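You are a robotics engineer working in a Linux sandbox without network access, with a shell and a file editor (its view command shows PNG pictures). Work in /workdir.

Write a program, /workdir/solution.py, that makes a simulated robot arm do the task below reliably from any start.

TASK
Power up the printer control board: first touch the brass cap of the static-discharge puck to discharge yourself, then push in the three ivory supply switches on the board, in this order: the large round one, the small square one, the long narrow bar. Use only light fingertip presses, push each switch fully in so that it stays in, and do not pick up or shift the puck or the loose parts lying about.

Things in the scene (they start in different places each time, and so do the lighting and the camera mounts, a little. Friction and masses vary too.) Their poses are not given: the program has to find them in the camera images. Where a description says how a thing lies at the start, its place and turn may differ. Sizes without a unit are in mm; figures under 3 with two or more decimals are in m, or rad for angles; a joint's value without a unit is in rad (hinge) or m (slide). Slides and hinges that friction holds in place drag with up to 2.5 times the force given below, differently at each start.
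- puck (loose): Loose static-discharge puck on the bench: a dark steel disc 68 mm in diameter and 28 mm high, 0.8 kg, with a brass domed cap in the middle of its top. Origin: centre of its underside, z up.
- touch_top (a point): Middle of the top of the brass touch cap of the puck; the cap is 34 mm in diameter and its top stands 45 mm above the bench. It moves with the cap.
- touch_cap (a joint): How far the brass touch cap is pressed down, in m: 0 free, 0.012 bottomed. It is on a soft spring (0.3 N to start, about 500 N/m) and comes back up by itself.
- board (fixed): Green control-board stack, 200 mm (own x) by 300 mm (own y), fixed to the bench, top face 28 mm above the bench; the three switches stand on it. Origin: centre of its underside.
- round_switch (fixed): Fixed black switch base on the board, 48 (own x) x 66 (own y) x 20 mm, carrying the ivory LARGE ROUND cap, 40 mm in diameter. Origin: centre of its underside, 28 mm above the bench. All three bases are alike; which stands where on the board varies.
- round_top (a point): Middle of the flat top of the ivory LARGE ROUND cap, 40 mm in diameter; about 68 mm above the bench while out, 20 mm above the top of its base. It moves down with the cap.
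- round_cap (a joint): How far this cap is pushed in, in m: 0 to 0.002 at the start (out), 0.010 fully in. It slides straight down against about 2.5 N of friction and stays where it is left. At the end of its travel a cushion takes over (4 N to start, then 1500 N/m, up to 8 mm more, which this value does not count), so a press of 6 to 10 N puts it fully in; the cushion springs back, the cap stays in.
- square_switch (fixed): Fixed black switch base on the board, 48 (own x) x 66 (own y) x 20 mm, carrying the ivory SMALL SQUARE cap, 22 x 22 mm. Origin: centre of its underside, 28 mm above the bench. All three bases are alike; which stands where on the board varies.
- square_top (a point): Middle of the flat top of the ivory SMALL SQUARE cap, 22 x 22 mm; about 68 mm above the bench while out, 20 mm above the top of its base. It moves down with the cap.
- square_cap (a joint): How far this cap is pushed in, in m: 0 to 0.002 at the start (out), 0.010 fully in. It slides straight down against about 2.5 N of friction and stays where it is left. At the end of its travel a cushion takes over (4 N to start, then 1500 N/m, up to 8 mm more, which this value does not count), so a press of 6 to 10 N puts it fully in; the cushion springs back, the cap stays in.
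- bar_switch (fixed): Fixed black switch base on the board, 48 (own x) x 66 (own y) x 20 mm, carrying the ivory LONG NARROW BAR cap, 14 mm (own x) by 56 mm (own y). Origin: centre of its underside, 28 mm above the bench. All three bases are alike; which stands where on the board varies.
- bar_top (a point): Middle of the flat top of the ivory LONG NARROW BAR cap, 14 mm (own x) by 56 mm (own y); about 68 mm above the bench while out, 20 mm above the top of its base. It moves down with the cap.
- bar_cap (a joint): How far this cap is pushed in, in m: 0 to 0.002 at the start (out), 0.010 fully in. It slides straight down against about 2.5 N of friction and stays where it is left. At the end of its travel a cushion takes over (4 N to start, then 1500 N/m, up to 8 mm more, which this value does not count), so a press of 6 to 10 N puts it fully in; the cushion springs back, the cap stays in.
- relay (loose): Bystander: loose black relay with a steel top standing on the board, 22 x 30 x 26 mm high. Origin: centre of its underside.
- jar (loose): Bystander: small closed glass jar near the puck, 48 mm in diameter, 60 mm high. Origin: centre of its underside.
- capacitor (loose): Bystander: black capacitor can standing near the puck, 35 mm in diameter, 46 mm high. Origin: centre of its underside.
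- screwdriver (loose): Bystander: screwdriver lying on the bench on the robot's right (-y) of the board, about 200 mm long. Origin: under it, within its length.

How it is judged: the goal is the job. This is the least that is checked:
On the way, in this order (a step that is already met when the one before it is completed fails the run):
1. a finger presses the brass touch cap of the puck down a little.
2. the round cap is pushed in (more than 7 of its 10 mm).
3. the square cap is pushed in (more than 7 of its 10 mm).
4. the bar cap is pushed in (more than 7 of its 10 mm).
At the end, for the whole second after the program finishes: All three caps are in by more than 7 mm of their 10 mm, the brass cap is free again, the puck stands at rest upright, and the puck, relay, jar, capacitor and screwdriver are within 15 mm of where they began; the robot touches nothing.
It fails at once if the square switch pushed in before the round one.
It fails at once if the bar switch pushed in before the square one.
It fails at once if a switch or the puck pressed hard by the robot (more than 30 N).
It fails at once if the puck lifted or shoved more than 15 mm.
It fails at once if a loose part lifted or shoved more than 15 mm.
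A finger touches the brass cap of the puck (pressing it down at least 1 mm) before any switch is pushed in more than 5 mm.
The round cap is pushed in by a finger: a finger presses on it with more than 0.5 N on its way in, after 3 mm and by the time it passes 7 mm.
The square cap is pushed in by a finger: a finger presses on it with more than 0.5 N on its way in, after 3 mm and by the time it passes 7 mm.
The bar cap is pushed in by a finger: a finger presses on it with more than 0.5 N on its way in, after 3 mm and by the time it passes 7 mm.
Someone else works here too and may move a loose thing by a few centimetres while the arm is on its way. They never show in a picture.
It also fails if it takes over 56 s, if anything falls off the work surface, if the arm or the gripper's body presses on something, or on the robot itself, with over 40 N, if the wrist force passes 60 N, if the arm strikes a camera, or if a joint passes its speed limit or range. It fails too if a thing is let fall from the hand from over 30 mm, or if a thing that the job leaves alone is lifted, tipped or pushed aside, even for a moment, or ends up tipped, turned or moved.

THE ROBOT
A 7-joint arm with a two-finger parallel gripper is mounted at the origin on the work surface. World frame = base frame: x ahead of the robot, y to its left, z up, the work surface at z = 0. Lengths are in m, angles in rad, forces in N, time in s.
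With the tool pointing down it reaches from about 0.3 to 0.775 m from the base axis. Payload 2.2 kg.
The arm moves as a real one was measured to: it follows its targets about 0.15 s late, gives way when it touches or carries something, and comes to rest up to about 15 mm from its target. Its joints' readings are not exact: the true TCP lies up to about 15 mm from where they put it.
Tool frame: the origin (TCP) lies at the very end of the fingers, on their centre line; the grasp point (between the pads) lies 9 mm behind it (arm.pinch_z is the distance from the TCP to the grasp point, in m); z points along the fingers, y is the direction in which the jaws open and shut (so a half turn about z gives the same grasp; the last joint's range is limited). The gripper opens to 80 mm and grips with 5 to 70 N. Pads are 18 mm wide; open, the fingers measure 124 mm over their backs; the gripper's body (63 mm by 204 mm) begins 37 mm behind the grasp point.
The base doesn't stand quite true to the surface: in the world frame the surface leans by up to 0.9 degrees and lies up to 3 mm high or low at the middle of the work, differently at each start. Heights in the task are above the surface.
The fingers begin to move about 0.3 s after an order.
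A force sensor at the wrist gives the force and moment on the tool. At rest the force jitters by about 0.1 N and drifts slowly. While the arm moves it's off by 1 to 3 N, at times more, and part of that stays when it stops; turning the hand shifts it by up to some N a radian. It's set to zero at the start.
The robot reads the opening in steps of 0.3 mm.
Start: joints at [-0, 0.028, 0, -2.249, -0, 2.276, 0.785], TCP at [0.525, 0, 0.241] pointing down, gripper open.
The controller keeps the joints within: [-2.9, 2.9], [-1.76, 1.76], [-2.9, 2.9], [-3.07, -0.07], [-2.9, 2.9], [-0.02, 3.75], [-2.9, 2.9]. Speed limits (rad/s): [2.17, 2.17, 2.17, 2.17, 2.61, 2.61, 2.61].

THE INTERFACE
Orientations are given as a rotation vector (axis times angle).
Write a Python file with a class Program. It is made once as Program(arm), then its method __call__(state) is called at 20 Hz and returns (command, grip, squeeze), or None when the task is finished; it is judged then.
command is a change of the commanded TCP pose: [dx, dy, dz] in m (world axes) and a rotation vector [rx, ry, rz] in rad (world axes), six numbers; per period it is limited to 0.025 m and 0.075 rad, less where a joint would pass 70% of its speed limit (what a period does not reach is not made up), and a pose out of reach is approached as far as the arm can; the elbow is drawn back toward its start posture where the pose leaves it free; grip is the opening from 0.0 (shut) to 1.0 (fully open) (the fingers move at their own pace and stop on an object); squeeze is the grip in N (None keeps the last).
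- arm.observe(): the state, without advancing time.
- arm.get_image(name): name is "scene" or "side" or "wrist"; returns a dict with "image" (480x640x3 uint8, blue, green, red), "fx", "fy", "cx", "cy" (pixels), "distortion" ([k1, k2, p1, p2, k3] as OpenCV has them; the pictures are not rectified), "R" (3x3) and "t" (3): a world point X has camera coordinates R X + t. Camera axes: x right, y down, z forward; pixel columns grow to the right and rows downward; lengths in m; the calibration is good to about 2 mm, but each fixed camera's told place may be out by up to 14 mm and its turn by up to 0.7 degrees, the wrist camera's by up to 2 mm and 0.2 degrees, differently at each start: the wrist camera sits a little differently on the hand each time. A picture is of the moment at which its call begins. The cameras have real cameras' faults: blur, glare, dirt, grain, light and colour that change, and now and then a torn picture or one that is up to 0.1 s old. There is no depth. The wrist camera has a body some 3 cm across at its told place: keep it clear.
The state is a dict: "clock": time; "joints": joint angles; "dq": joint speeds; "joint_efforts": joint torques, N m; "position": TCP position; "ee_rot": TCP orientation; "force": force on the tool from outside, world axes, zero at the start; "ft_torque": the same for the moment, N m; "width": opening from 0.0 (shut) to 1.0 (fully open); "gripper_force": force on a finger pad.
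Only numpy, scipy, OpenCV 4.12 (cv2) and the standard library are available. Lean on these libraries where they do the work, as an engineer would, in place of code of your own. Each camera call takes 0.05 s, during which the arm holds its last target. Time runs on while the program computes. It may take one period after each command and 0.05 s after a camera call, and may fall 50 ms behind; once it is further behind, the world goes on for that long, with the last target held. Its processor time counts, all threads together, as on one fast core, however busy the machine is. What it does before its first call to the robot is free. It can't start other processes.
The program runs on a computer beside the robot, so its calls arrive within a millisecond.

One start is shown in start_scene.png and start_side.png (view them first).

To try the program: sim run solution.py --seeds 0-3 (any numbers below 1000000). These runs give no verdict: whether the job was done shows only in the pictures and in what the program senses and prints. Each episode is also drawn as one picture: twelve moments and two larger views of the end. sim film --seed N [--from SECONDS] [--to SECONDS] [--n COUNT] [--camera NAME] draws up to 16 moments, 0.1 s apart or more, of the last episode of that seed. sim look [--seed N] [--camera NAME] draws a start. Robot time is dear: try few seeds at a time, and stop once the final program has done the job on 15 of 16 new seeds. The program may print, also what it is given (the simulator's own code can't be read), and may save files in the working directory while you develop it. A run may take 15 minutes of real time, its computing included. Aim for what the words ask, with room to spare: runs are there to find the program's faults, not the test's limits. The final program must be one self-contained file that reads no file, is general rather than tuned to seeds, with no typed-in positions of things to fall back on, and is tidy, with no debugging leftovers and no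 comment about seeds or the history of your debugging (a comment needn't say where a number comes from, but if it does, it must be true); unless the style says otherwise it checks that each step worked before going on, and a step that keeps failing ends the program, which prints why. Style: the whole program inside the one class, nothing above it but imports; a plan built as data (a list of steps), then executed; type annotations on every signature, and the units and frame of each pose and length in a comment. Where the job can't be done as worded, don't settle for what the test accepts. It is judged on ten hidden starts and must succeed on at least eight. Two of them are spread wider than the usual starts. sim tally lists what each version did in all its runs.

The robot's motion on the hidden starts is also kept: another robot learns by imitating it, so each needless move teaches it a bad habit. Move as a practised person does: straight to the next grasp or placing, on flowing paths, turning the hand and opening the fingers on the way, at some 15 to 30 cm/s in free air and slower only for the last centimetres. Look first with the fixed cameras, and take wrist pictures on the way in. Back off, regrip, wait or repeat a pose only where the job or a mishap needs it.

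View /workdir/start_scene.png

View /workdir/start_side.png

```bash
cd /workdir; ls -la; sim --help; sim run --help; sim look --help; sim film --help; nproc; python3 -c "import cv2,scipy,numpy;print(cv2.__version__,scipy.__version__,numpy.__version__)"
```

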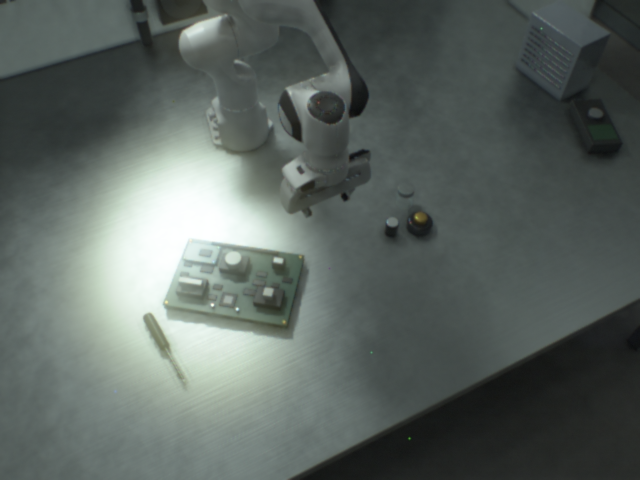

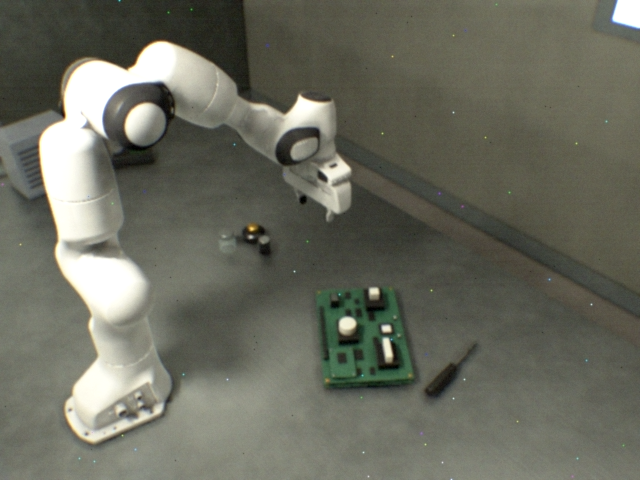

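```text
total 700
drwxr-xr-x  3 agent agent   4096 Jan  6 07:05 .
drwxr-xr-x 23 root  root    4096 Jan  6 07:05 ..
drwxr-xr-x  2 agent agent   4096 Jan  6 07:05 pics
-rw-r--r--  1 agent agent 278865 Jan  1  1970 start_scene.png
-rw-r--r--  1 agent agent 418855 Jan  1  1970 start_side.png
usage: sim [-h] {run,look,film,tally} ...

positional arguments:
  {run,look,film,tally}

options:
  -h, --help            show this help message and exit
usage: sim run [-h] [--seeds SEEDS] [--film] program

positional arguments:
  program

options:
  -h, --help     show this help message and exit
  --seeds SEEDS
  --film
usage: sim look [-h] [--seed SEED] [--camera CAMERA]

options:
  -h, --help       show this help message and exit
  --seed SEED
  --camera CAMERA
usage: sim film [-h] [--seed SEED] [--from START] [--to STOP] [--n N]
                [--camera CAMERA]

options:
  -h, --help       show this help message and exit
  --seed SEED
  --from START
  --to STOP
  --n N
  --camera CAMERA
4
4.12.0 1.16.1 2.3.5
```

```bash
cd /workdir; for s in 0 1; do for c in scene side wrist; do sim look --seed $s --camera $c; done; done; sim look --seed 2; ls -la pics; sim tally
```

```text
picture: /workdir/pics/look_1.png
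picture: /workdir/pics/look_2.png
picture: /workdir/pics/look_3.png
picture: /workdir/pics/look_4.png
picture: /workdir/pics/look_5.png
picture: /workdir/pics/look_6.png
picture: /workdir/pics/look_7.png
total 2276
drwxr-xr-x 2 agent agent   4096 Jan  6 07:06 .
drwxr-xr-x 3 agent agent   4096 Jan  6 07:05 ..
-rw-r--r-- 1 agent agent 350442 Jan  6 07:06 look_1.png
-rw-r--r-- 1 agent agent 384821 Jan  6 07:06 look_2.png
-rw-r--r-- 1 agent agent 338522 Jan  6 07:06 look_3.png
-rw-r--r-- 1 agent agent 269271 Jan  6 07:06 look_4.png
-rw-r--r-- 1 agent agent 370191 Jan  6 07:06 look_5.png
-rw-r--r-- 1 agent agent 331321 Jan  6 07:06 look_6.png
-rw-r--r-- 1 agent agent 266933 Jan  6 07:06 look_7.png
no runs yet
```

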